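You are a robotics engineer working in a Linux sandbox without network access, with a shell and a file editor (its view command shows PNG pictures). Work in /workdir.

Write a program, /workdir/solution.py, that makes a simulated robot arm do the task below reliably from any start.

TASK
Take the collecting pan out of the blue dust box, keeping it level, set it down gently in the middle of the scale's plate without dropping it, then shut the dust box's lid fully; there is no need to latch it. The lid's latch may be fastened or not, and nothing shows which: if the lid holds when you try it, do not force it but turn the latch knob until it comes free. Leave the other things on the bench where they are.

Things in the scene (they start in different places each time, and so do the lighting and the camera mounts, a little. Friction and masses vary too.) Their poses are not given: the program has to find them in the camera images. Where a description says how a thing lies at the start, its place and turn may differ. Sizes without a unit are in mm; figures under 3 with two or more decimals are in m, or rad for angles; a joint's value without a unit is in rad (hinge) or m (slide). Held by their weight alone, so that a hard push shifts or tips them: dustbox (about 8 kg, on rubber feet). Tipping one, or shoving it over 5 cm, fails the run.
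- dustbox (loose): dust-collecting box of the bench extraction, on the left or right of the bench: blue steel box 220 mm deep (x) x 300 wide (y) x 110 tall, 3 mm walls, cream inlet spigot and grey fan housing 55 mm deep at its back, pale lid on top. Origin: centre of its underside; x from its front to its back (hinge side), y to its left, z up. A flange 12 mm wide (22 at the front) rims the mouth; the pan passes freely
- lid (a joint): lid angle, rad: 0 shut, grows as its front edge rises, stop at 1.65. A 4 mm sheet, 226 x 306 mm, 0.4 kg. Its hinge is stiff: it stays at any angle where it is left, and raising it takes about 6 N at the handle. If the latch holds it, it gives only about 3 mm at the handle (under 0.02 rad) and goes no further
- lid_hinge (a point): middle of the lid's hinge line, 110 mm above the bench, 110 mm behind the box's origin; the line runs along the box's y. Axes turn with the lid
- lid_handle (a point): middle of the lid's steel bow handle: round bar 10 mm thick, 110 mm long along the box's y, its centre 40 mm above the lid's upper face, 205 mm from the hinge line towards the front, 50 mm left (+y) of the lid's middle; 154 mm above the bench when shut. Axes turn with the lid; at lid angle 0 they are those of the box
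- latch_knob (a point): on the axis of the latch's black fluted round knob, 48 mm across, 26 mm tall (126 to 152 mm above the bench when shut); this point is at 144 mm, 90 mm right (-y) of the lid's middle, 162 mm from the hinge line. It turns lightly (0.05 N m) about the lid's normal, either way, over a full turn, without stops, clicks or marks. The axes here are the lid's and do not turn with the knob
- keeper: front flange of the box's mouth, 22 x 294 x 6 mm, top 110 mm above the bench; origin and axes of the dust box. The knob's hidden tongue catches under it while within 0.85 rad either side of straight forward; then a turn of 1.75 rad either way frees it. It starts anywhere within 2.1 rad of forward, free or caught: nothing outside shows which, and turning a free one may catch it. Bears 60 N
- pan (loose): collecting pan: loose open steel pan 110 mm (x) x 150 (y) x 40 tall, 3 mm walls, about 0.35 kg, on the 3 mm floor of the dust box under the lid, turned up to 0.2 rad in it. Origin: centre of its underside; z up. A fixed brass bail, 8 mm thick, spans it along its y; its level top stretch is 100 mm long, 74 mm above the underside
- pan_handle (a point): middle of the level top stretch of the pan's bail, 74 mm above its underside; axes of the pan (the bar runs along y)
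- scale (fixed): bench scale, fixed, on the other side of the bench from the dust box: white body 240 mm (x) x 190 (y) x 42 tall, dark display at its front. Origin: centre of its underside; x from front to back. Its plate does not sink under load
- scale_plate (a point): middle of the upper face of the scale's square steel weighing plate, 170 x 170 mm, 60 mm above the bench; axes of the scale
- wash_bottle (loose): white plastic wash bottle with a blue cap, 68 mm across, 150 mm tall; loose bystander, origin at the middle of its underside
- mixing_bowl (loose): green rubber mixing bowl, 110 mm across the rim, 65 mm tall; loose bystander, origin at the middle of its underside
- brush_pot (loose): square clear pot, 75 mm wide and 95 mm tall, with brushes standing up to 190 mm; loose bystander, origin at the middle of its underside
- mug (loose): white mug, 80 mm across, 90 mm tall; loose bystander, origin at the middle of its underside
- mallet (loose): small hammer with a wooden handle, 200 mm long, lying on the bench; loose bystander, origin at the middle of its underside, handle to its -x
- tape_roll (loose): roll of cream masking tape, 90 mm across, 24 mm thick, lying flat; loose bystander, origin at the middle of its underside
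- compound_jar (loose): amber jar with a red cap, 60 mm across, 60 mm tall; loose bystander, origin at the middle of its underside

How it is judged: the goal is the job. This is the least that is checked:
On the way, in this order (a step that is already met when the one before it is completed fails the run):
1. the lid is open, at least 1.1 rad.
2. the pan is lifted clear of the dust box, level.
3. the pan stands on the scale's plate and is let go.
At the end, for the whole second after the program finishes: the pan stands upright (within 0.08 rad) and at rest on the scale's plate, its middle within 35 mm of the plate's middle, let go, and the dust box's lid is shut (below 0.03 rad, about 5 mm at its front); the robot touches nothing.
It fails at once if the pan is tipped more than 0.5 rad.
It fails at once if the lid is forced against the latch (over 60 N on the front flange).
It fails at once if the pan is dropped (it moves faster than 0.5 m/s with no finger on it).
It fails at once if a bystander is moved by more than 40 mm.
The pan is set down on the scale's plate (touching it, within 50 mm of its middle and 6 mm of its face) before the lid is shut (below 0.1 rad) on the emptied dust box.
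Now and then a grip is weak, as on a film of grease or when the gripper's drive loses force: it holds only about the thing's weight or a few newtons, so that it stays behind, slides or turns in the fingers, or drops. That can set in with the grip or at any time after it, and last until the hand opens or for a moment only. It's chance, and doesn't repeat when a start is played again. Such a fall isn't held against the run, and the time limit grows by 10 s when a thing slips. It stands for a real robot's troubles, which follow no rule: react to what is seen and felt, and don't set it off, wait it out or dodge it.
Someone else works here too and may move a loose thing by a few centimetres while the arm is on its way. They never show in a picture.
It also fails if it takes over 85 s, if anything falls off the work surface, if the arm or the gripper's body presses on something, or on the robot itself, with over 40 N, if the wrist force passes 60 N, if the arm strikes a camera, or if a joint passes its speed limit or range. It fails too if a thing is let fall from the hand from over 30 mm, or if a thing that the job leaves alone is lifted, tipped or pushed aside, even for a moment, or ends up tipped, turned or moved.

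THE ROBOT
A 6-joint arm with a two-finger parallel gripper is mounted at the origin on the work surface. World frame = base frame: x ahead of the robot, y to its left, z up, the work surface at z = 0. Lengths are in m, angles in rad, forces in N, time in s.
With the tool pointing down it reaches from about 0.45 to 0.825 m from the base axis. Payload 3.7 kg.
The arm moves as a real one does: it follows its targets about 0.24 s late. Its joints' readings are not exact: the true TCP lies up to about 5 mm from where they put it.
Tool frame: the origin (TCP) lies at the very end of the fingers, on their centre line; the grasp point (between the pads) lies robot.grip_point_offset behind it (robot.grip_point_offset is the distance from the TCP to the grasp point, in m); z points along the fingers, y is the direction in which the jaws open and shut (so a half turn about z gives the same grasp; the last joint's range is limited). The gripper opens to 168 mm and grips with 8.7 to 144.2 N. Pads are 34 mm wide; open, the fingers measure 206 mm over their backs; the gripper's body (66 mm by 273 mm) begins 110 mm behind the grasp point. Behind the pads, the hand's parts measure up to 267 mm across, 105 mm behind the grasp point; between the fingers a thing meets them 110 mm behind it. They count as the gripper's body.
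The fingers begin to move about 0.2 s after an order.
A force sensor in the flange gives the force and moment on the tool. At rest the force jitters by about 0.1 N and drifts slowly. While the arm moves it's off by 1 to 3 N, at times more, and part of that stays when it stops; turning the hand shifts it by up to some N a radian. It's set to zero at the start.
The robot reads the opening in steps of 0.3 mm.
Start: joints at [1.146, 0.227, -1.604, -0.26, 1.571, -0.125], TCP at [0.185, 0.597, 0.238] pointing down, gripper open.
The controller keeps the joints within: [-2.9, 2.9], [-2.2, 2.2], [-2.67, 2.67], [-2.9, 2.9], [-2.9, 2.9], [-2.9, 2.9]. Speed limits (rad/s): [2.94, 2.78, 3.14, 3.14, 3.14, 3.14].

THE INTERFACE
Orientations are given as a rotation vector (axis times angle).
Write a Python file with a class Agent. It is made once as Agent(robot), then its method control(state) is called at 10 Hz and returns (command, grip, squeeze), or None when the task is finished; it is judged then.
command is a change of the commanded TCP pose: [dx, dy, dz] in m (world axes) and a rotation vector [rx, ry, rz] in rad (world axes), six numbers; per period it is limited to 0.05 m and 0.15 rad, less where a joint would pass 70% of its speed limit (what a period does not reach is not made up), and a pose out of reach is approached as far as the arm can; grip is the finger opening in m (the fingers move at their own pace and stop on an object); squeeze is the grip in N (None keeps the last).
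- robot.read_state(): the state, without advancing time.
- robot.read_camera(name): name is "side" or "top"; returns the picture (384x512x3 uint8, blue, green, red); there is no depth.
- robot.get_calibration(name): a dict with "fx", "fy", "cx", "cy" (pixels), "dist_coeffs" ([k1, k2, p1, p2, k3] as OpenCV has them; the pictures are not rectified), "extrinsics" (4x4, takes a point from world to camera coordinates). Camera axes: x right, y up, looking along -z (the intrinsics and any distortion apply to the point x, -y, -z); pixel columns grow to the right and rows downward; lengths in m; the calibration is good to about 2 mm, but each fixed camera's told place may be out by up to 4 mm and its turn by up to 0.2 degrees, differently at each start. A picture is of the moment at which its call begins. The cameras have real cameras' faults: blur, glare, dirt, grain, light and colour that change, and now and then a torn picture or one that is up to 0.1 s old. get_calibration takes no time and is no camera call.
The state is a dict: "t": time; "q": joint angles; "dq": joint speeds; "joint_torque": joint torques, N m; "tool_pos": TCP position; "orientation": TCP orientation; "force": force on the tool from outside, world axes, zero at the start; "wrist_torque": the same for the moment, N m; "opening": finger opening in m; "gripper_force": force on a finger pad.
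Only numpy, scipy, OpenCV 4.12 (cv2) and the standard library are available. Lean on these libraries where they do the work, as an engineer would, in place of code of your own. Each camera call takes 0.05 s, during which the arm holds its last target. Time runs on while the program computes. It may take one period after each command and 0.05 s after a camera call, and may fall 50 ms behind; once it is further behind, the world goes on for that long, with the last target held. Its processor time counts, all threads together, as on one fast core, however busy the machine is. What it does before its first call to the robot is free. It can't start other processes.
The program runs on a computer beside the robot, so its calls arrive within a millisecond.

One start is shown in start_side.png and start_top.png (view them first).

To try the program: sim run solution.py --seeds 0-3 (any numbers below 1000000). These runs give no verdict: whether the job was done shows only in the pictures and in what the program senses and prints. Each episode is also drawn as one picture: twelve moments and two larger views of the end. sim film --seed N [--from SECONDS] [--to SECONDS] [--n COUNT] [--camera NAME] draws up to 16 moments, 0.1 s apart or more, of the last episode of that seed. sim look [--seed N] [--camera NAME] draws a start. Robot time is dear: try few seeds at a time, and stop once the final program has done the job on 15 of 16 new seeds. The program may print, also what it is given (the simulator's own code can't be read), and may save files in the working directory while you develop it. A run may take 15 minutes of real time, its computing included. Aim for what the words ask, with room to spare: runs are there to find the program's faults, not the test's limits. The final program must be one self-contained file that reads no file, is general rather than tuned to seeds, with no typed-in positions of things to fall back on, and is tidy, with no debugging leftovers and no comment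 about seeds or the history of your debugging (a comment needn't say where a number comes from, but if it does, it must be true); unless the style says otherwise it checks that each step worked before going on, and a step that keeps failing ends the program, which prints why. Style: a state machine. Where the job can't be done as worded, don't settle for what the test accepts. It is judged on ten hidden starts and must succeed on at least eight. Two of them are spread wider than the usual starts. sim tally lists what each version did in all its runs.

View /workdir/start_side.png

View /workdir/start_top.png

```bash
cd /workdir; ls -la; sim --help; sim run --help; sim look --help; sim film --help; nproc; python3 -c "import sys;print(sys.version)"; pip list 2>/dev/null
```

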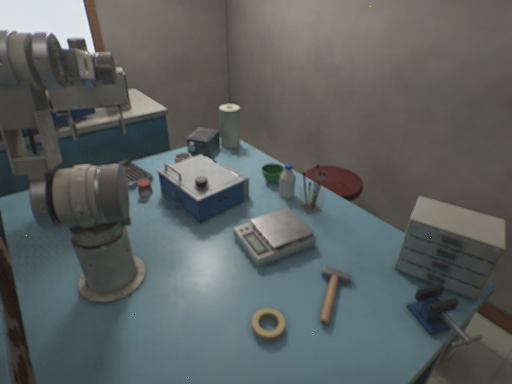

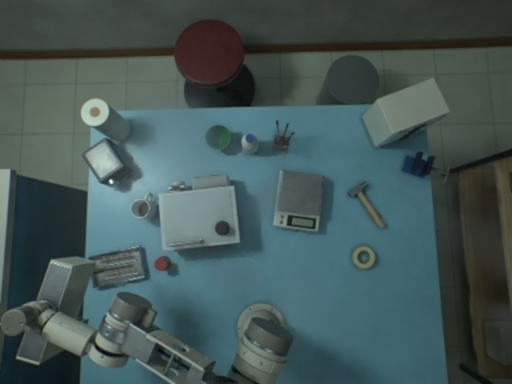

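```text
total 448
drwxr-xr-x  3 agent agent   4096 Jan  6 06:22 .
drwxr-xr-x 23 root  root    4096 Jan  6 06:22 ..
drwxr-xr-x  2 agent agent   4096 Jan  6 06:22 pics
-rw-r--r--  1 agent agent 234236 Jan  1  1970 start_side.png
-rw-r--r--  1 agent agent 205436 Jan  1  1970 start_top.png
usage: sim [-h] {run,look,film,tally} ...

positional arguments:
  {run,look,film,tally}

options:
  -h, --help            show this help message and exit
usage: sim run [-h] [--seeds SEEDS] [--film] program

positional arguments:
  program

options:
  -h, --help     show this help message and exit
  --seeds SEEDS
  --film
usage: sim look [-h] [--seed SEED] [--camera CAMERA]

options:
  -h, --help       show this help message and exit
  --seed SEED
  --camera CAMERA
usage: sim film [-h] [--seed SEED] [--from START] [--to STOP] [--n N]
                [--camera CAMERA]

options:
  -h, --help       show this help message and exit
  --seed SEED
  --from START
  --to STOP
  --n N
  --camera CAMERA
4
3.13.15 (main, Aug  5 2026, 12:25:43) [GCC 15.3.0]
```

```bash
cd /workdir; mkdir -p d; cat > probe.py <<'E'
import numpy as np, cv2, pickle, time, os
class Agent:
    def __init__(s, robot): s.r=robot
    def control(s, st):
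        r=s.r
        cal={n:r.get_calibration(n) for n in ('top','side')}
        im={n:[r.read_camera(n) for _ in range(4)] for n in cal}
        k=len(os.listdir('d'))
        pickle.dump((cal,im,st),open('d/p%d_%d.pk'%(k,os.getpid()),'wb'))
        print(cal,st,[a for a in dir(r) if a[0]!='_'],r.grip_point_offset)
        return None
E
sim run probe.py --seeds 0-1; ls d pics; sim look --seed 2; python3 -c "import cv2,scipy,numpy;print(cv2.__version__)"; sim tally
```

```text
seed 0: ran (1.7 s)
  peaks (forces smoothed over 0.04 s; joint_speed as a share of its limit): {'wrist_N': 0.08, 'joint_speed': 0.0}
  printed:
    {'top': {'fx': 338.62399999999997, 'fy': 338.62399999999997, 'cx': 255.5, 'cy': 191.5, 'dist_coeffs': array([-0.05,  0.06,  0.  ,  0.  ,  0.  ]), 'extrinsics': array([[-0.00591584, -0.99998132,  0.00153674, -0.01283413],
           [ 0.9933307 , -0.00569952,  0.11515919, -0.56016606],
           [-0.11514828,  0.00220776,  0.99334586, -1.39366795],
           [ 0.        ,  0.        ,  0.        ,  1.        ]])}, 'side': {'fx': 332.0586666666667, 'fy': 332.0586666666667, 'cx': 255.5, 'cy': 191.5, 'dist_coeffs': array([-0.,  0.,  0.,  0.,  0.]), 'extrinsics': array([[ 0.79179591, -0.61071786,  0.00910692, -0.44965496],
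           [ 0.31644349,  0.42293093,  0.84911303, -0.26370748],
           [-0.52242009, -0.6694424 ,  0.52813267, -1.02426342],
           [ 0.        ,  0.        ,  0.        ,  1.        ]])}} {'t': 0.0, 'q': array([ 1.14589598,  0.22662757, -1.60422927, -0.25952215,  1.57080148,
           -0.12511067]), 'dq': array([ 0.00015063, -0.00024796, -0.00092608, -0.00020583, -0.00062942,
           -0.00029188]), 'joint_torque': array([ 9.84072015e-03, -4.99644619e+01,  3.69545113e+01, -8.77228063e+00,
           -1.08250021e-02,  4.68649422e-03]), 'tool_pos': array([0.18450049, 0.59698783, 0.23834984]), 'orientation': array([ 2.52806095e+00,  1.86464139e+00, -7.41780745e-04]), 'force': array([0., 0., 0.]), 'wrist_torque': array([-3.20908995e-05, -4.51529208e-04,  2.73134714e-04]), 'gripper_force': 0.0, 'opening': 0.168112} ['IKError', 'get_calibration', 'grip_point_offset', 'read_camera', 'read_state'] 0.0115
seed 1: ran (1.7 s)
  peaks (forces smoothed over 0.04 s; joint_speed as a share of its limit): {'wrist_N': 0.08, 'joint_speed': 0.0}
  printed:
    {'top': {'fx': 338.62399999999997, 'fy': 338.62399999999997, 'cx': 255.5, 'cy': 191.5, 'dist_coeffs': array([-0.05,  0.06,  0.  ,  0.  ,  0.  ]), 'extrinsics': array([[-2.01210234e-02, -9.99794238e-01, -2.57400254e-03,
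             8.31932179e-03],
           [ 9.92242585e-01, -2.02848131e-02,  1.22650636e-01,
            -5.58441411e-01],
           [-1.22677612e-01, -8.61786238e-05,  9.92446571e-01,
            -1.41373359e+00],
           [ 0.00000000e+00,  0.00000000e+00,  0.00000000e+00,
             1.00000000e+00]])}, 'side': {'fx': 332.0586666666667, 'fy': 332.0586666666667, 'cx': 255.5, 'cy': 191.5, 'dist_coeffs': array([-0.,  0.,  0.,  0.,  0.]), 'extrinsics': array([[ 0.780253  , -0.62506468, -0.02234723, -0.42896385],
           [ 0.35112287,  0.40817074,  0.84267988, -0.28568211],
           [-0.51760794, -0.66535013,  0.53795095, -1.02608795],
           [ 0.        ,  0.        ,  0.        ,  1.        ]])}} {'t': 0.0, 'q': array([ 1.14590085,  0.22663204, -1.60423606, -0.259527  ,  1.57080286,
           -0.12509777]), 'dq': array([-3.99144983e-04,  1.39588793e-04, -8.08818423e-04,  9.19645465e-05,
            9.00430735e-04,  4.01805748e-04]), 'joint_torque': array([ 1.23879989e-02, -4.99798652e+01,  3.69603251e+01, -8.77053618e+00,
            2.15536336e-03,  1.09266304e-02]), 'tool_pos': array([0.18449657, 0.59698754, 0.23834449]), 'orientation': array([ 2.52806686e+00,  1.86463011e+00, -7.51621250e-04]), 'force': array([0., 0., 0.]), 'wrist_torque': array([0.00523348, 0.00348879, 0.00197203]), 'gripper_force': 0.0, 'opening': 0.168112} ['IKError', 'get_calibration', 'grip_point_offset', 'read_camera', 'read_state'] 0.0115
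2 run
d:
p0_858.pk
p1_859.pk

pics:
picture: /workdir/pics/look_1.png
4.12.0
version 1, probe.py: 2 runs, on seeds 0-1; peak wrist force 0 N, highest fall 0 mm, largest shift of a thing to be left alone 0 mm
The program as it stands hasn't run.
```

```bash
cd /workdir; for s in 3 4 5 6 7 8 9 10 11 12 13; do sim look --seed $s --camera top; done; python3 -c "
import cv2
for i in (1,2): print(cv2.imread('pics/look_%d.png'%i).shape)"
```

View /workdir/pics/look_1.png

```text
picture: /workdir/pics/look_2.png
picture: /workdir/pics/look_3.png
picture: /workdir/pics/look_4.png
picture: /workdir/pics/look_5.png
picture: /workdir/pics/look_6.png
picture: /workdir/pics/look_7.png
picture: /workdir/pics/look_8.png
picture: /workdir/pics/look_9.png
picture: /workdir/pics/look_10.png
picture: /workdir/pics/look_11.png
picture: /workdir/pics/look_12.png
(384, 512, 3)
(384, 512, 3)
```

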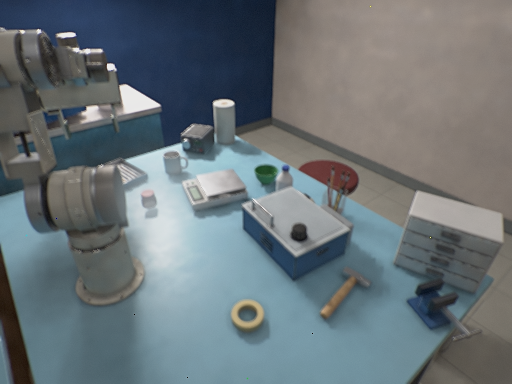

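```bash
cd /workdir; python3 -c "
import cv2,numpy as np
ims=[cv2.imread('pics/look_%d.png'%i)[80:340,90:430] for i in range(2,13)]
ims.append(cv2.imread('start_top.png')[80:340,90:430])
ims=[cv2.resize(i,None,fx=1.5,fy=1.5,interpolation=cv2.INTER_CUBIC) for i in ims]
cv2.imwrite('m.png',np.vstack([np.hstack(ims[i:i+3]) for i in range(0,12,3)]))
import pickle
cal,im,st=pickle.load(open('d/p0_858.pk','rb'))
a=cv2.resize(im['top'][0][120:280,140:340],None,fx=5,fy=5,interpolation=cv2.INTER_CUBIC)
b=cv2.resize(im['side'][0][130:290,140:340],None,fx=5,fy=5,interpolation=cv2.INTER_CUBIC)
cv2.imwrite('m2.png',np.vstack([a,b]))
for n in cal: print(np.linalg.inv(cal[n]['extrinsics']))
"
```

View /workdir/m.png

View /workdir/m2.png

```text
[[-2.01210234e-02  9.92242585e-01 -1.22677612e-01  3.80843281e-01]
 [-9.99794238e-01 -2.02848131e-02 -8.61786238e-05 -3.13210329e-03]
 [-2.57400254e-03  1.22650636e-01  9.92446571e-01  1.47156966e+00]
 [ 0.00000000e+00  0.00000000e+00  0.00000000e+00  1.00000000e+00]]
[[ 0.780253    0.35112287 -0.51760794 -0.09610141]
 [-0.62506468  0.40817074 -0.66535013 -0.83423082]
 [-0.02234723  0.84267988  0.53795095  0.7831374 ]
 [ 0.          0.          0.          1.        ]]
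```

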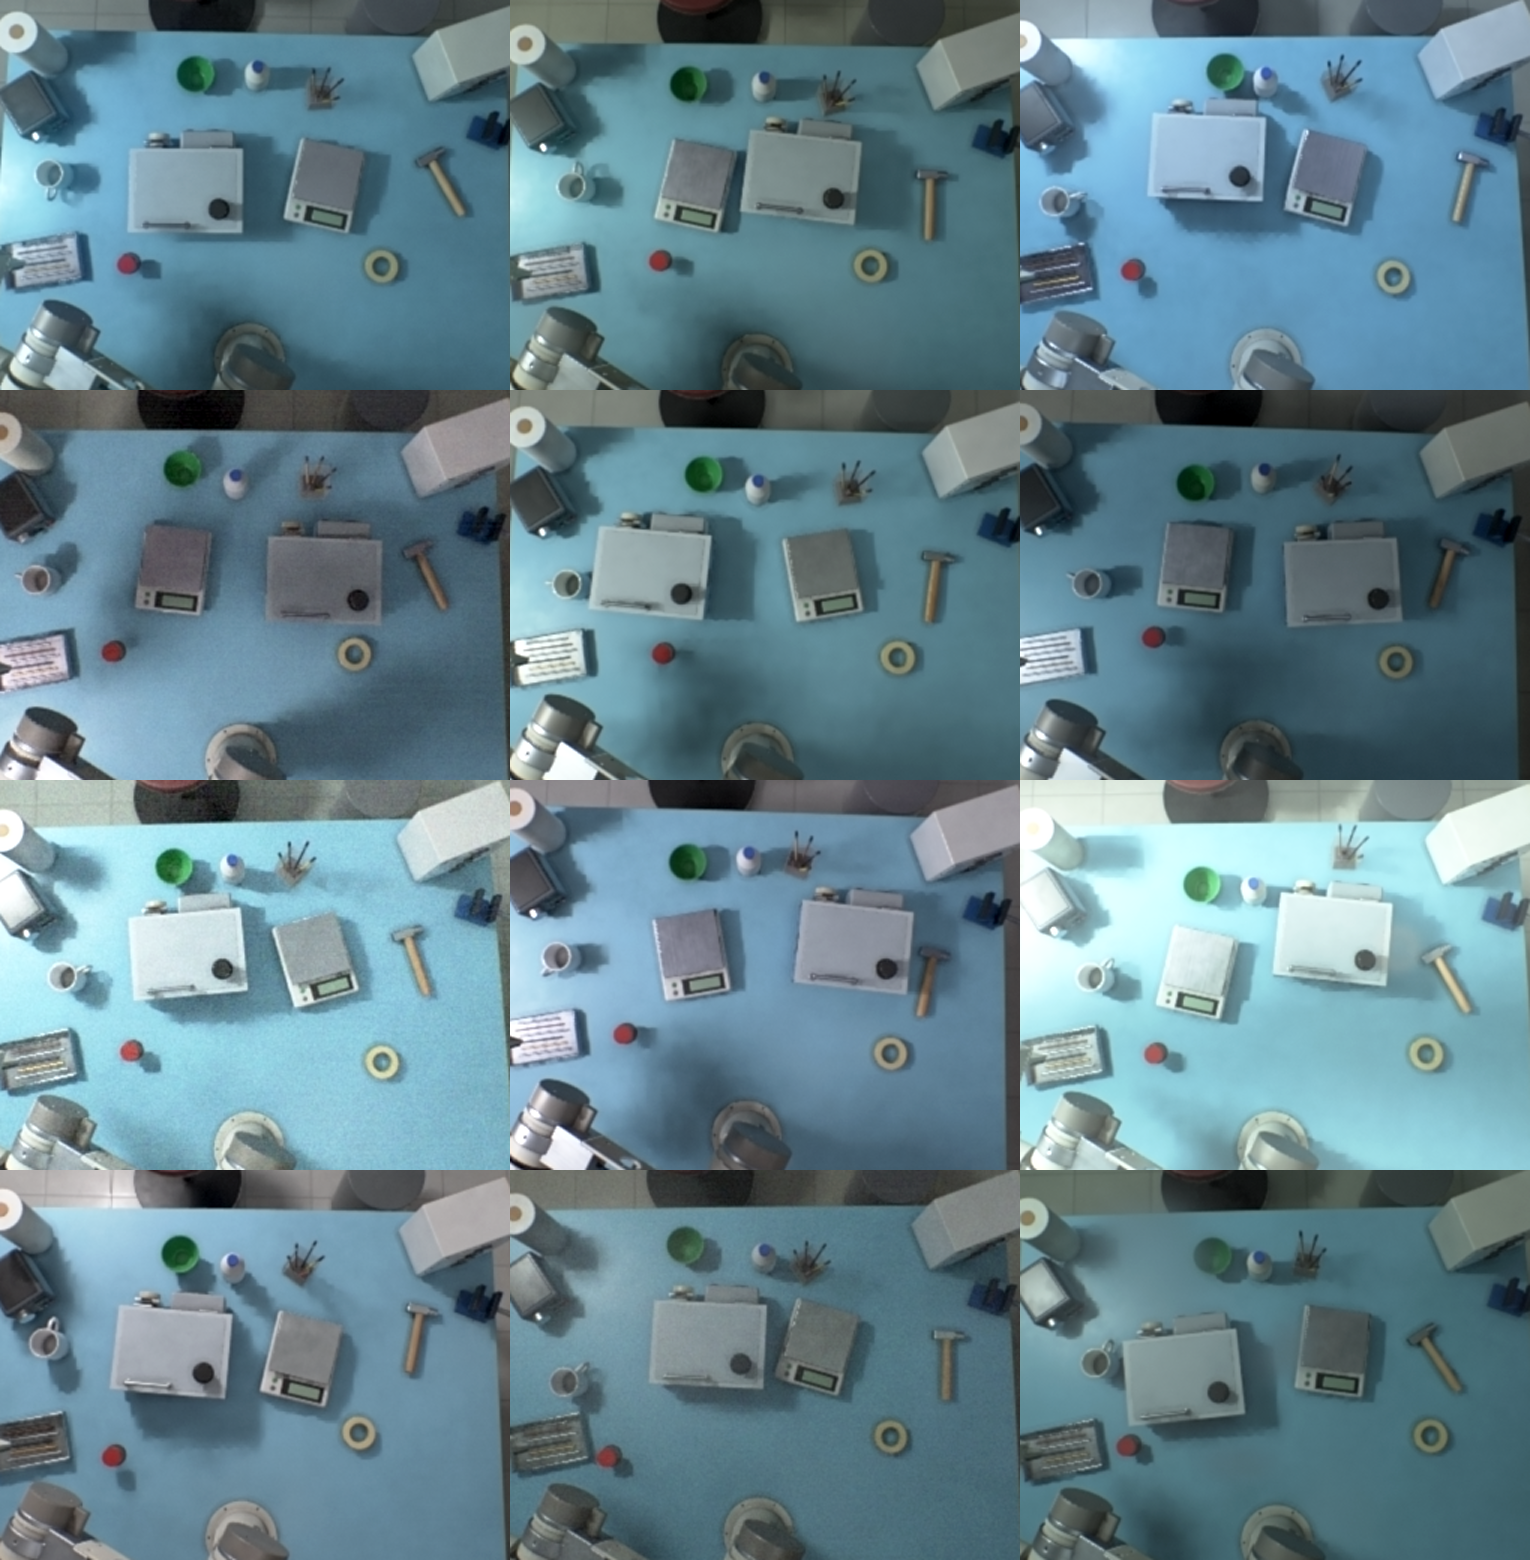

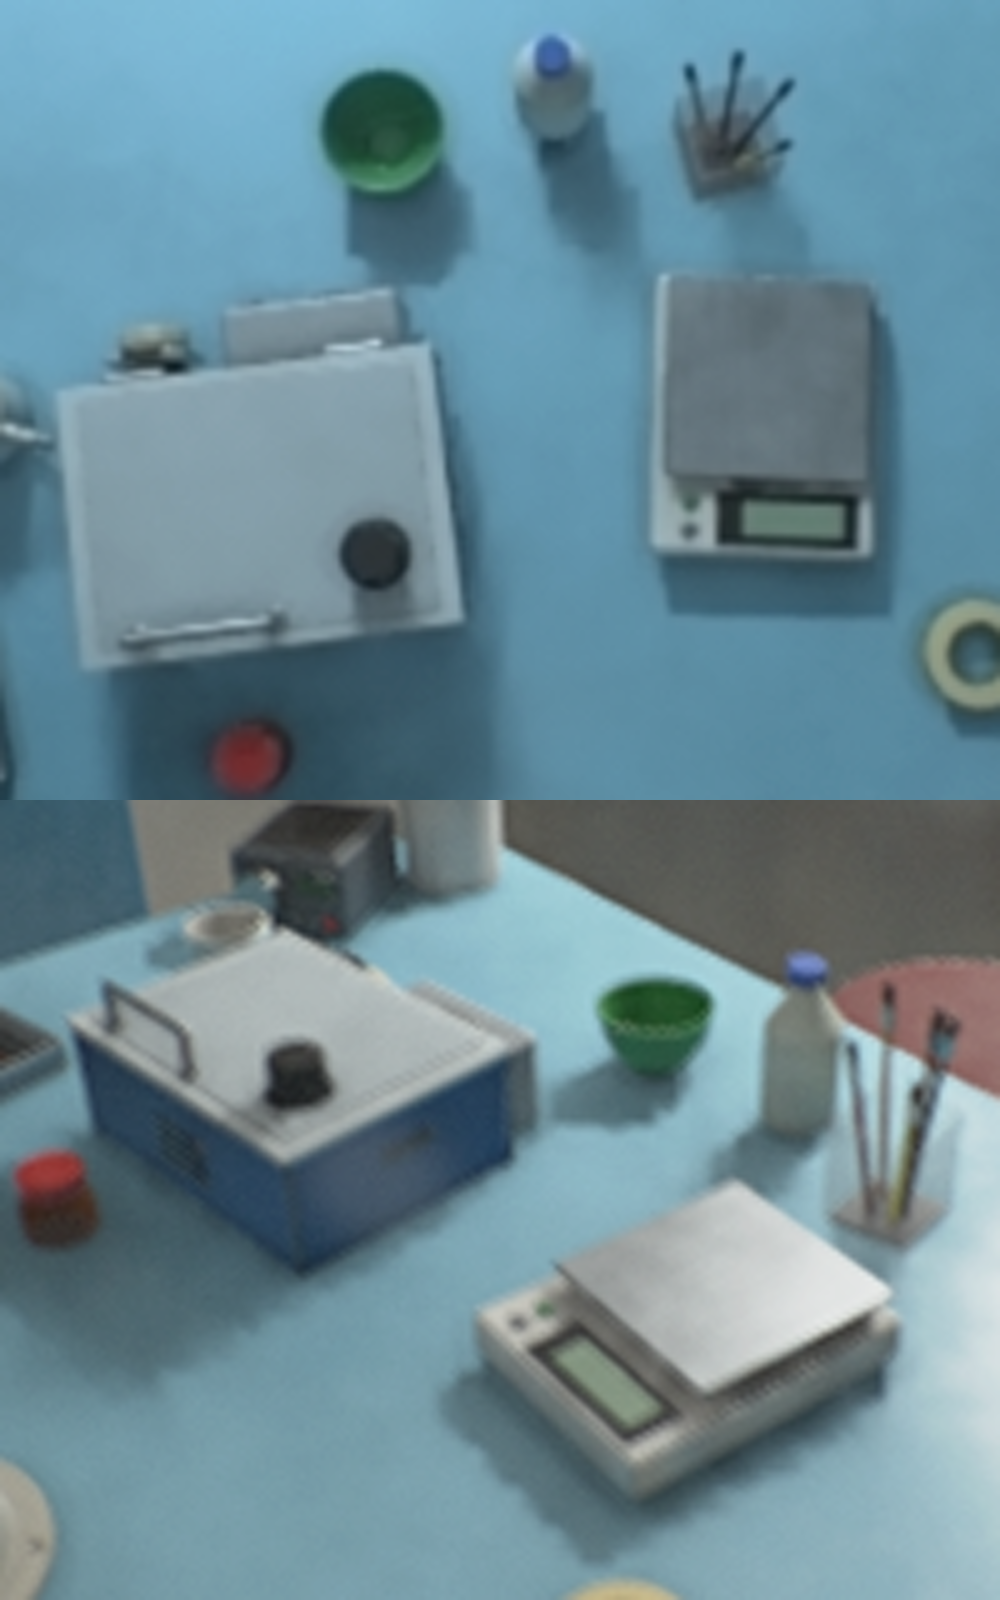

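```bash
cd /workdir; cat > probe2.py <<'E'
import numpy as np, cv2, pickle
from scipy.spatial.transform import Rotation as R
def ori(yaw,tilt,roll=0):
    return R.from_euler('z',yaw)*R.from_euler('y',-tilt)*R.from_euler('x',roll)*R.from_matrix([[0,1,0],[1,0,0],[0,0,-1]])
class Agent:
    def __init__(s, robot): s.r=robot; s.g=None; s.log=[]; s.ims=[]
    def go(s,p,o,g,v=.03):
        p=np.array(p)
        while True:
            d=p-s.p; w=(o*s.o.inv()).as_rotvec()
            n=max(np.linalg.norm(d)/v,np.linalg.norm(w)/.1)
            if n<1e-6: break
            k=min(1,1/n); s.p=s.p+d*k; s.o=R.from_rotvec(w*k)*s.o
            yield np.r_[d*k,w*k],g,20
        for i in range(9): yield np.zeros(6),g,20
        print(np.round(s.st['tool_pos']-p,4),np.round(s.st['q'],2),np.round(s.st['force'],1))
        s.ims.append((s.st,s.r.read_camera('top'),s.r.read_camera('side')))
    def run(s):
        yield from s.go([.3,.5,.35],ori(0,0),.168)
        yield from s.go([.55,0,.35],ori(0,0),.168)
        yield from s.go([.5,-.3,.33],ori(0,.4,.2),.03)
        yield from s.go([.35,-.45,.33],ori(-.7,0),.01)
        yield from s.go([.35,-.45,.33],ori(.8,0),.08)
        yield from s.go([.55,-.15,.3],ori(0,.5),.03)
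        yield from s.go([.44,-.1,.25],ori(0,0),.03)
    def control(s, st):
        s.st=st
        if s.g is None: s.p=st['tool_pos'].copy(); s.o=R.from_rotvec(st['orientation']); s.g=s.run()
        c=next(s.g,None)
        s.log.append((st,s.p.copy(),s.o.as_rotvec(),c))
        if c is None: pickle.dump((s.log,s.ims,{n:s.r.get_calibration(n) for n in ('top','side')}),open('d/kin.pk','wb'))
        return c
E
sim run probe2.py --seeds 3
```

```text
seed 3: ran (16.27 s, 0.07 s of it while the program computed)
  peaks (forces smoothed over 0.04 s; joint_speed as a share of its limit): {'wrist_N': 3.67, 'joint_speed': 0.45}
  printed:
    [-0.0001  0.0002  0.    ] [ 0.9   0.07 -1.44  0.06  1.57 -0.67] [-0.7 -0.3 -0.6]
    [-0.      0.0005  0.0002] [-0.14 -0.03 -1.54  0.06  1.57 -1.71] [-1.3 -0.1 -0.2]
    [0.0002 0.0004 0.0003] [-0.91 -0.1  -1.82 -0.24  2.01 -2.5 ] [-0.5  0.6  0.6]
    [0.0002 0.0003 0.0002] [-1.05  0.03 -1.55 -0.    1.57 -1.92] [ 0.1 -0.8 -0.9]
    [0.1029 0.0874 0.0002] [-0.75  0.07 -1.5  -0.    1.46 -2.89] [-0.9 -0.2 -0.5]
    [0.1032 0.0875 0.0004] [-0.26  0.07 -1.93 -0.81  1.67 -1.6 ] [-0.4 -0.4 -0.4]
    [0.1032 0.0876 0.0002] [-0.16  0.07 -1.67 -0.06  1.55 -1.51] [-0.5 -0.2 -0.9]
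seed 3 drawn, picture: /workdir/pics/film_3_3.png
1 run
```

View /workdir/pics/film_3_3.png

```bash
cd /workdir; cat > k.py <<'E'
import numpy as np,pickle,cv2
from scipy.spatial.transform import Rotation as R
from scipy.optimize import least_squares
log,ims,cal=pickle.load(open('d/kin.pk','rb'))
cv2.imwrite('m.png',np.vstack([np.hstack([cv2.resize(ims[i][k],None,fx=1.6,fy=1.6,interpolation=cv2.INTER_CUBIC) for k in (1,2)]) for i in (1,3,5)]))
Q=np.array([l[0]['q'] for l in log]);P=np.array([l[0]['tool_pos'] for l in log]);O=R.from_rotvec([l[0]['orientation'] for l in log])
# product of exponentials, referenced to q0
q0=np.array([0,0,-np.pi/2,0,np.pi/2,-np.pi/2])
def fk(x,Q):
    ax=x[:18].reshape(6,3);pt=x[18:36].reshape(6,3)
    p=np.tile(x[36:39],(len(Q),1));r=R.from_rotvec(np.tile(x[39:42],(len(Q),1)))
    for i in range(5,-1,-1):
        Ri=R.from_rotvec(np.outer(Q[:,i]-q0[i],ax[i]/np.linalg.norm(ax[i])))
        p=Ri.apply(p-pt[i])+pt[i];r=Ri*r
    return p,r
best=None
for s5 in (1,-1):
 for s6 in (1,-1):
  x0=np.r_[0,0,1,0,1,0,0,-1,0,0,1,0,s5,0,0,0,0,s6, 0,0,0,0,0,.2,0,0,.6,.45,0,.6,.55,.08,.6,.55,.08,.5,.55,.08,.35,2.22,2.22,0]
  def f(x):
    p,r=fk(x,Q);return np.r_[(p-P).ravel(),(r*O.inv()).as_rotvec().ravel(),1e-4*(x-x0)]
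  s=least_squares(f,x0)
  if best is None or s.cost<best.cost:best=s
np.set_printoptions(precision=4,suppress=True);print(best.cost,best.x.reshape(-1,3))
for l in log[:45]: print(round(l[0]['t'],2),l[0]['tool_pos'],l[1],l[0]['force'])
print([(round(l[0]['t'],1),round(l[0]['opening'],4),l[3] and l[3][1]) for l in log[38:70]])
E
python3 k.py
```

View /workdir/m.png

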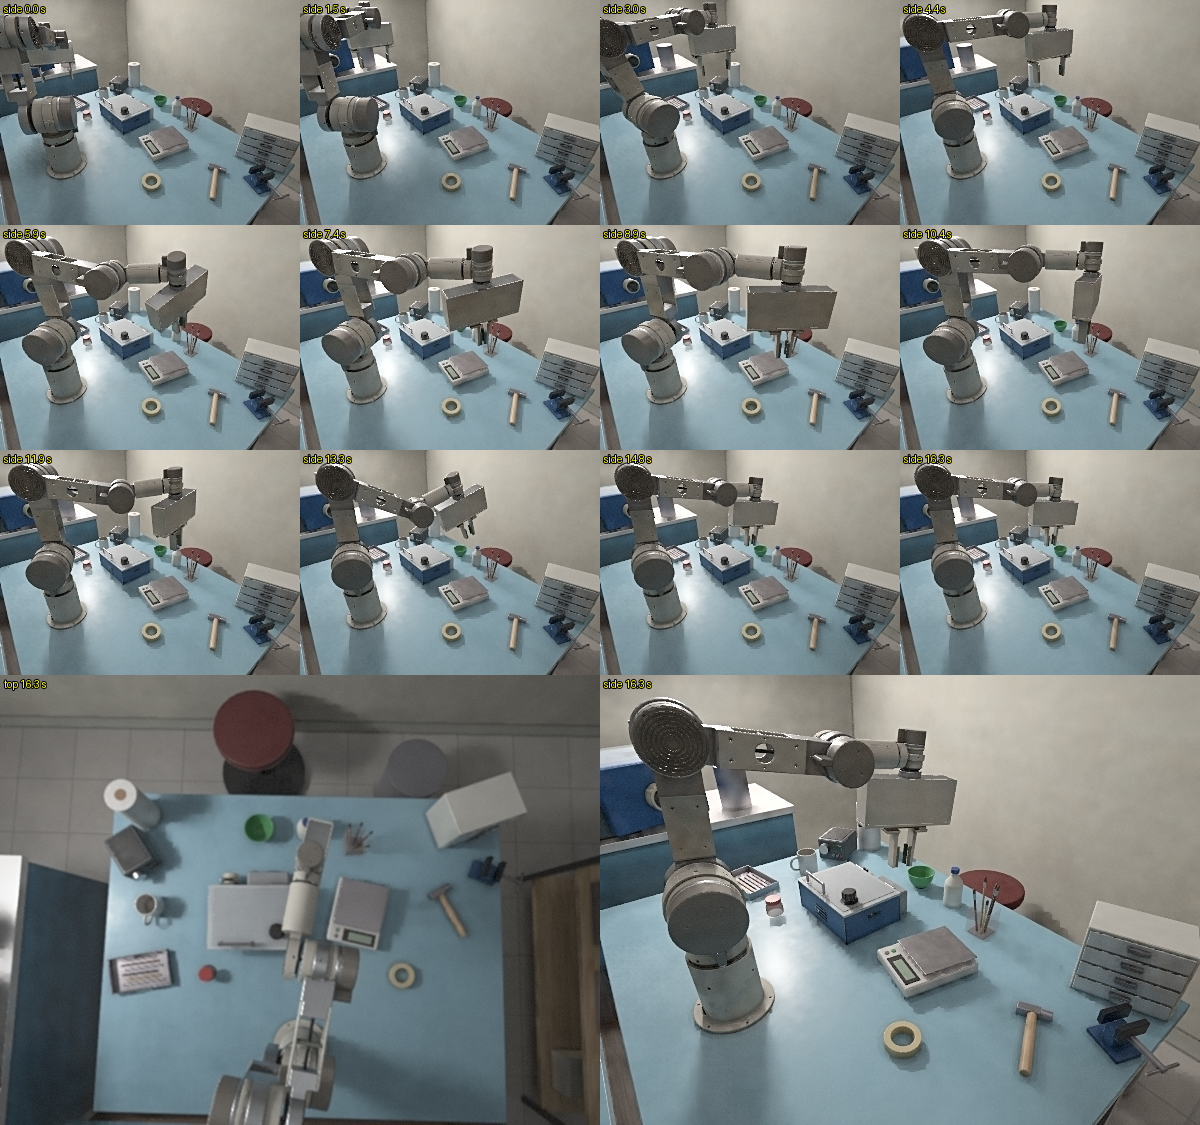

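```text
1.6879369757086438e-10 [[ 0.      0.      1.    ]
 [ 0.      1.      0.    ]
 [-0.     -1.     -0.    ]
 [ 0.      1.      0.    ]
 [ 1.     -0.     -0.    ]
 [-0.      0.     -1.    ]
 [-0.      0.      0.    ]
 [ 0.      0.      0.3096]
 [ 0.     -0.      0.6442]
 [ 0.3257  0.      0.6442]
 [ 0.55    0.078   0.6442]
 [ 0.5559  0.078   0.5   ]
 [ 0.5559  0.078   0.3308]
 [ 2.2214  2.2214  0.    ]]
0.0 [0.1845 0.597  0.2383] [0.203  0.5815 0.2562] [0. 0. 0.]
0.1 [0.1846 0.5969 0.2385] [0.2214 0.566  0.274 ] [-1.1793  0.7971 -0.6547]
0.2 [0.1886 0.592  0.2418] [0.2399 0.5505 0.2919] [-2.4419  1.0475 -1.6547]
0.3 [0.2009 0.5823 0.2536] [0.2584 0.535  0.3097] [-2.0685  1.2858 -3.0651]
0.4 [0.2177 0.5698 0.2706] [0.2768 0.5195 0.3276] [-0.9247  0.4101 -0.8888]
0.5 [0.2358 0.5555 0.2883] [0.2953 0.504  0.3454] [-1.3957 -1.2343 -0.4013]
0.6 [0.2542 0.5406 0.306 ] [0.3  0.5  0.35] [-0.8509  0.9645 -0.3672]
0.7 [0.2725 0.5254 0.3237] [0.3  0.5  0.35] [ 0.8282 -0.1045  0.2575]
0.8 [0.2877 0.5132 0.3383] [0.3  0.5  0.35] [ 1.3277 -0.9975  0.3345]
0.9 [0.2957 0.5059 0.3461] [0.3  0.5  0.35] [ 0.8667 -0.3192  0.0602]
1.0 [0.2983 0.5026 0.3484] [0.3  0.5  0.35] [ 0.0678 -0.3328 -0.4181]
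1.1 [0.2987 0.5014 0.3488] [0.3  0.5  0.35] [-0.4395  0.0141 -0.5647]
1.2 [0.2989 0.501  0.3491] [0.3  0.5  0.35] [-0.511  -0.1141 -0.9097]
1.3 [0.2992 0.5007 0.3494] [0.3  0.5  0.35] [-0.7497  0.0392 -0.7544]
1.4 [0.2996 0.5004 0.3497] [0.3  0.5  0.35] [-0.1534  0.025  -0.842 ]
1.5 [0.2998 0.5003 0.3499] [0.3  0.5  0.35] [-0.6317 -0.3247 -0.8372]
1.6 [0.2999 0.5002 0.35  ] [0.3134 0.4732 0.35  ] [-0.7043 -0.2588 -0.6265]
1.8 [0.3002 0.5    0.3502] [0.3268 0.4463 0.35  ] [-1.4924  1.4885 -0.6152]
1.9 [0.3034 0.4929 0.3494] [0.3402 0.4195 0.35  ] [-2.1991  2.5628 -1.281 ]
2.0 [0.3125 0.4745 0.349 ] [0.3537 0.3927 0.35  ] [-1.6629  1.4387 -0.4241]
2.1 [0.3251 0.4512 0.3507] [0.3671 0.3658 0.35  ] [-1.9686  0.1885 -0.2254]
2.2 [0.3386 0.4261 0.3519] [0.3805 0.339  0.35  ] [-0.8937  1.1638 -0.3798]
2.3 [0.352  0.4    0.3522] [0.3939 0.3122 0.35  ] [ 0.3704 -0.0597 -0.6312]
2.4 [0.3654 0.3734 0.3522] [0.4073 0.2853 0.35  ] [-0.4656 -0.4524  0.6859]
2.5 [0.3787 0.3467 0.3522] [0.4207 0.2585 0.35  ] [-0.5337 -0.4472 -0.4586]
2.6 [0.3921 0.3199 0.3521] [0.4342 0.2317 0.35  ] [-0.1495  0.3824 -1.2429]
2.7 [0.4055 0.2931 0.3521] [0.4476 0.2048 0.35  ] [-0.12    0.4772 -1.856 ]
2.8 [0.4189 0.2664 0.3521] [0.461 0.178 0.35 ] [-0.6121 -0.6997 -0.9065]
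2.9 [0.4322 0.2396 0.3521] [0.4744 0.1512 0.35  ] [-0.9215  0.2553 -1.474 ]
3.0 [0.4455 0.2127 0.352 ] [0.4878 0.1243 0.35  ] [-1.0706 -0.0612 -1.1214]
3.1 [0.458  0.1858 0.3514] [0.5012 0.0975 0.35  ] [-2.0584 -0.3348 -0.658 ]
3.2 [0.471  0.1589 0.3513] [0.5147 0.0707 0.35  ] [-0.4277  0.1476 -0.4497]
3.3 [0.4844 0.1322 0.3514] [0.5281 0.0438 0.35  ] [-0.0438 -0.2846 -0.7155]
3.4 [0.4977 0.1054 0.3514] [0.5415 0.017  0.35  ] [-1.2027 -0.5509 -0.7721]
3.5 [0.511  0.0787 0.3515] [0.55 0.   0.35] [-0.8825 -0.5368 -0.8297]
3.6 [0.5243 0.052  0.3515] [0.55 0.   0.35] [-0.6836 -0.2487 -0.1062]
3.7 [0.5359 0.0277 0.351 ] [0.55 0.   0.35] [ 0.8169 -1.582  -0.3144]
3.8 [0.5433 0.0112 0.3498] [0.55 0.   0.35] [ 0.871  -1.705  -1.0926]
3.9 [0.5467 0.0047 0.3497] [0.55 0.   0.35] [ 0.1561 -1.0413 -0.6317]
4.0 [0.5484 0.003  0.3506] [0.55 0.   0.35] [ 0.0405  0.0535 -0.336 ]
4.1 [0.5492 0.0024 0.3511] [0.55 0.   0.35] [-1.0183  0.2514  0.0141]
4.2 [0.5496 0.0018 0.3509] [0.55 0.   0.35] [-0.305   0.1131 -0.241 ]
4.3 [0.5498 0.0012 0.3505] [0.55 0.   0.35] [-0.5589  0.23   -0.188 ]
4.4 [0.5499 0.0008 0.3503] [0.55 0.   0.35] [-0.9462 -0.1394 -0.1215]
4.5 [0.55   0.0005 0.3502] [ 0.5451 -0.0295  0.348 ] [-1.2552 -0.1362 -0.1513]
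[(3.9, 0.1681, 0.168), (4.0, 0.1681, 0.168), (4.1, 0.1681, 0.168), (4.2, 0.1681, 0.168), (4.3, 0.1681, 0.168), (4.4, 0.1681, 0.168), (4.5, 0.1681, 0.03), (4.7, 0.1681, 0.03), (4.8, 0.1681, 0.03), (4.9, 0.1584, 0.03), (5.0, 0.1435, 0.03), (5.1, 0.128, 0.03), (5.2, 0.1125, 0.03), (5.3, 0.0967, 0.03), (5.4, 0.0812, 0.03), (5.5, 0.0657, 0.03), (5.6, 0.0499, 0.03), (5.7, 0.035, 0.03), (5.8, 0.0307, 0.03), (5.9, 0.0301, 0.03), (6.0, 0.0301, 0.03), (6.1, 0.0301, 0.03), (6.2, 0.0301, 0.03), (6.3, 0.0301, 0.03), (6.4, 0.0301, 0.03), (6.5, 0.0301, 0.03), (6.6, 0.0301, 0.01), (6.8, 0.0301, 0.01), (6.9, 0.0301, 0.01), (7.0, 0.0204, 0.01), (7.1, 0.0116, 0.01), (7.2, 0.01, 0.01)]
```

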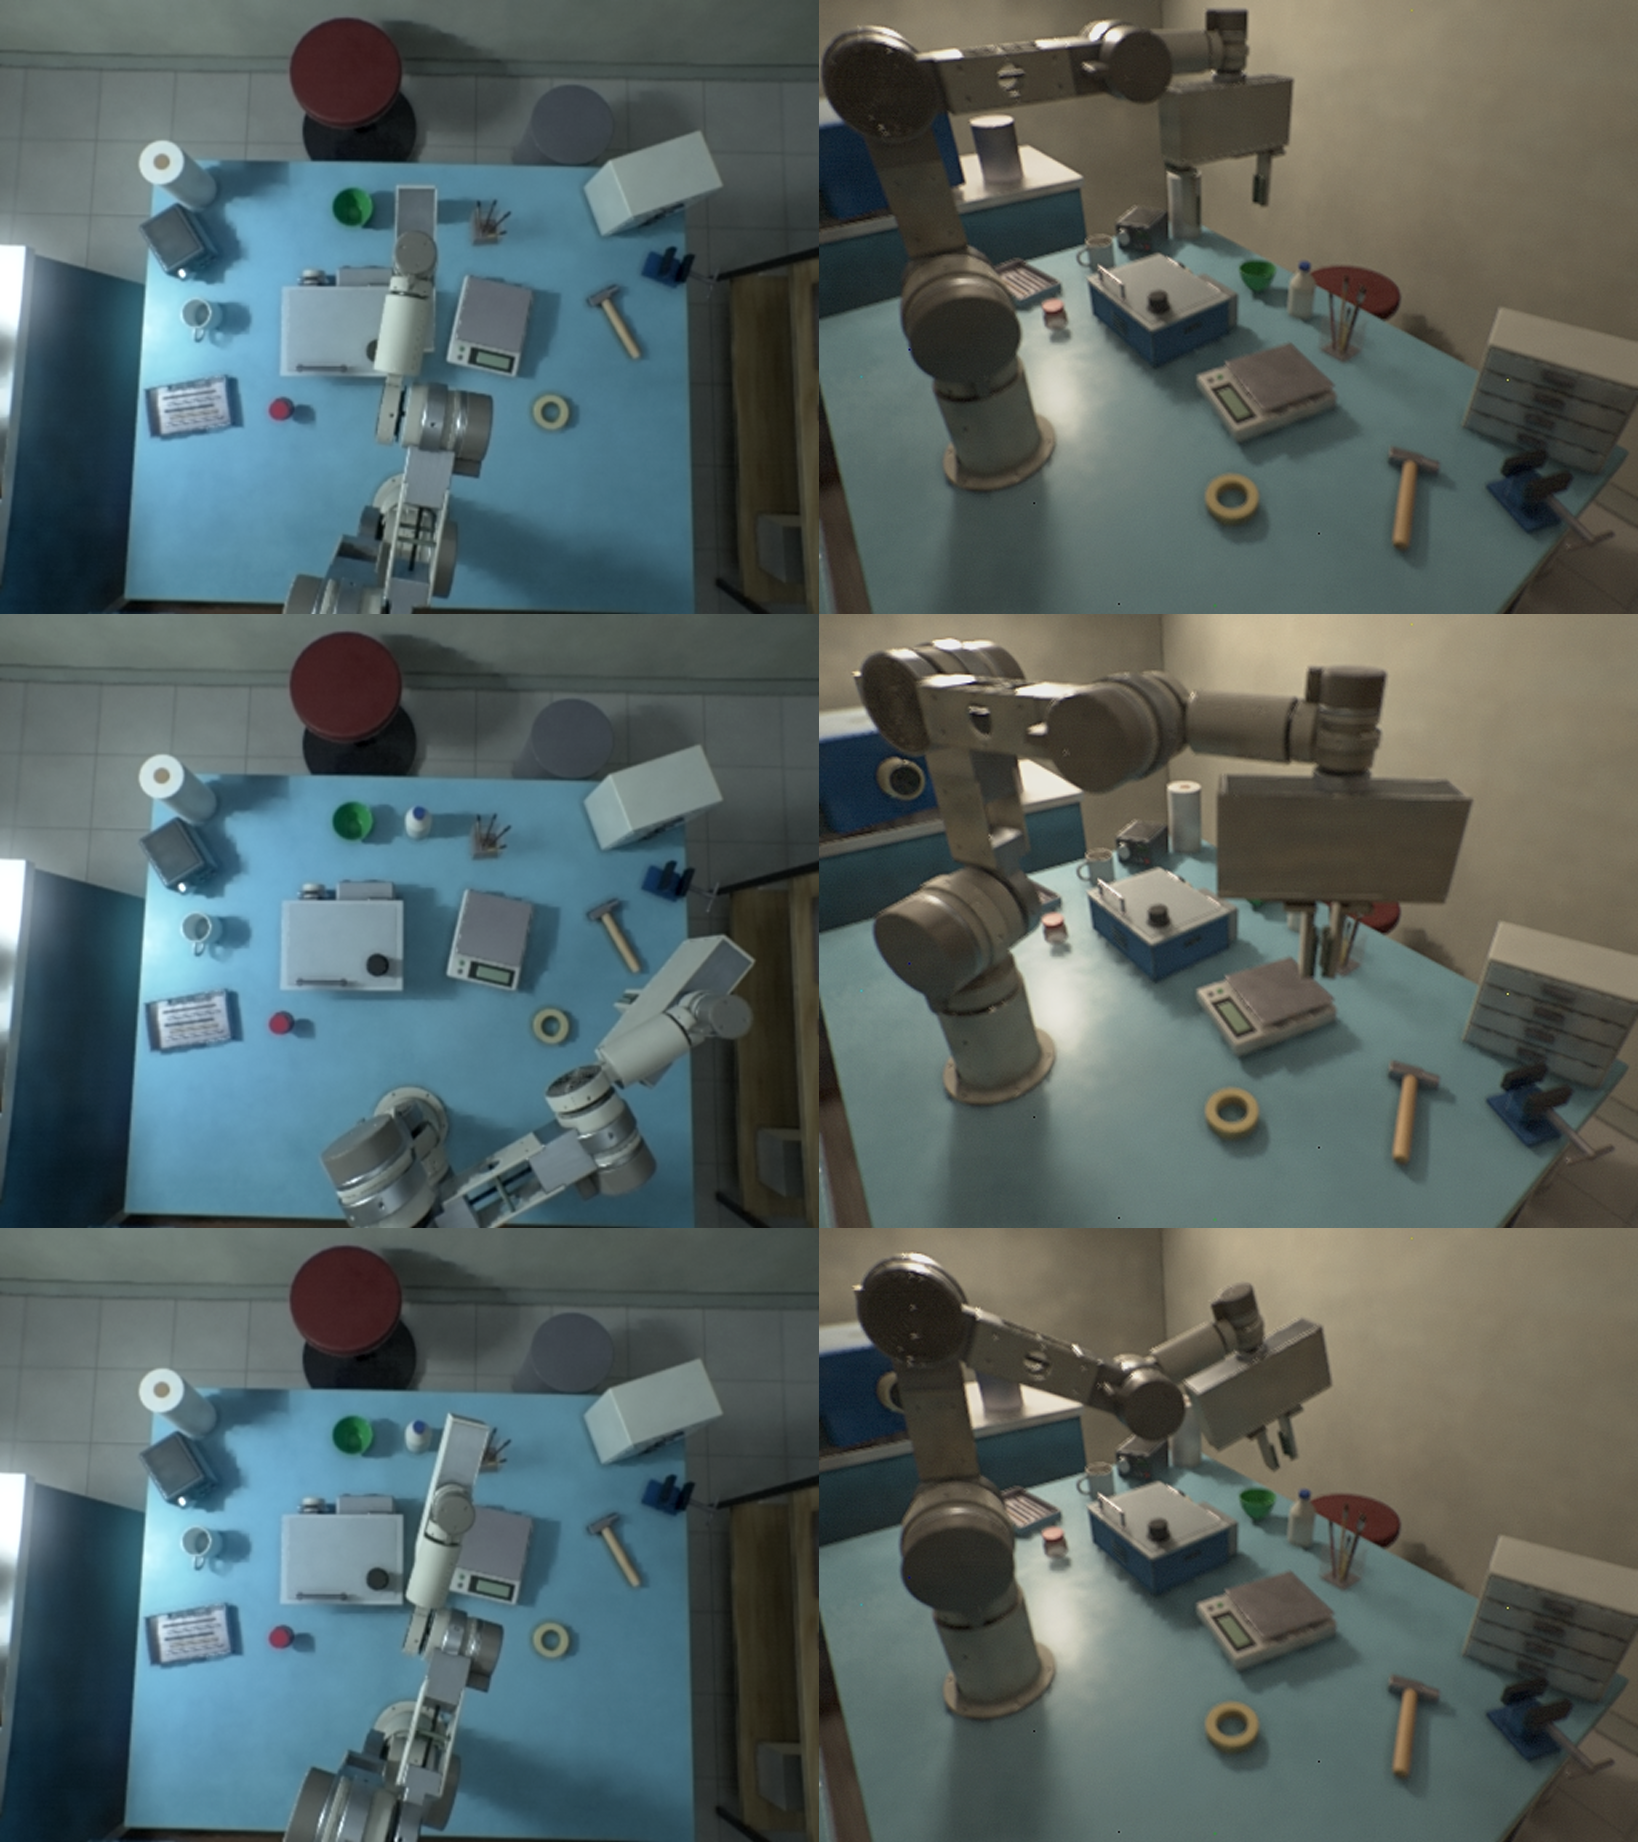

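```bash
cd /workdir; rm d/p*.pk; cat > probe.py <<'E'
import numpy as np, pickle, time
class Agent:
    def __init__(s, robot): s.r=robot
    def control(s, st):
        r=s.r
        cal={n:r.get_calibration(n) for n in ('top','side')}
        im={n:[r.read_camera(n) for _ in range(3)] for n in cal}
        pickle.dump((cal,im,st),open('d/p%d.pk'%(abs(cal['top']['extrinsics'][0,3])*1e6),'wb'))
E
sim run probe.py --seeds 4-11 | grep -c ran; ls d
cat > v0.py <<'E'
import pickle,glob,numpy as np,cv2
def proj(c,P):
    E=c['extrinsics'];p=(P@E[:3,:3].T+E[:3,3]);x=p[...,0]/-p[...,2];y=p[...,1]/p[...,2]
    r=x*x+y*y;k=c['dist_coeffs'];f=1+k[0]*r+k[1]*r*r
    return np.stack([c['fx']*x*f+c['cx'],c['fy']*y*f+c['cy']],-1)
out=[]
for f in sorted(glob.glob('d/p*.pk'))[:4]:
    cal,im,st=pickle.load(open(f,'rb'))
    row=[]
    for n,z in (('top',.06),('side',.06)):
        X,Y=np.meshgrid(np.arange(.8,.35,-.001),np.arange(.45,-.45,-.001),indexing='ij')
        uv=proj(cal[n],np.stack([X,Y,0*X+z],-1)).astype('f4')
        row.append(cv2.remap(np.median(im[n],0).astype('u1'),uv[...,0],uv[...,1],cv2.INTER_CUBIC))
    out.append(np.hstack(row))
cv2.imwrite('m.png',np.vstack(out))
E
python3 v0.py
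```

View /workdir/m.png

```text
8
kin.pk
p10029.pk
p25332.pk
p33422.pk
p36845.pk
p3861.pk
p4852.pk
p5676.pk
p7004.pk
```

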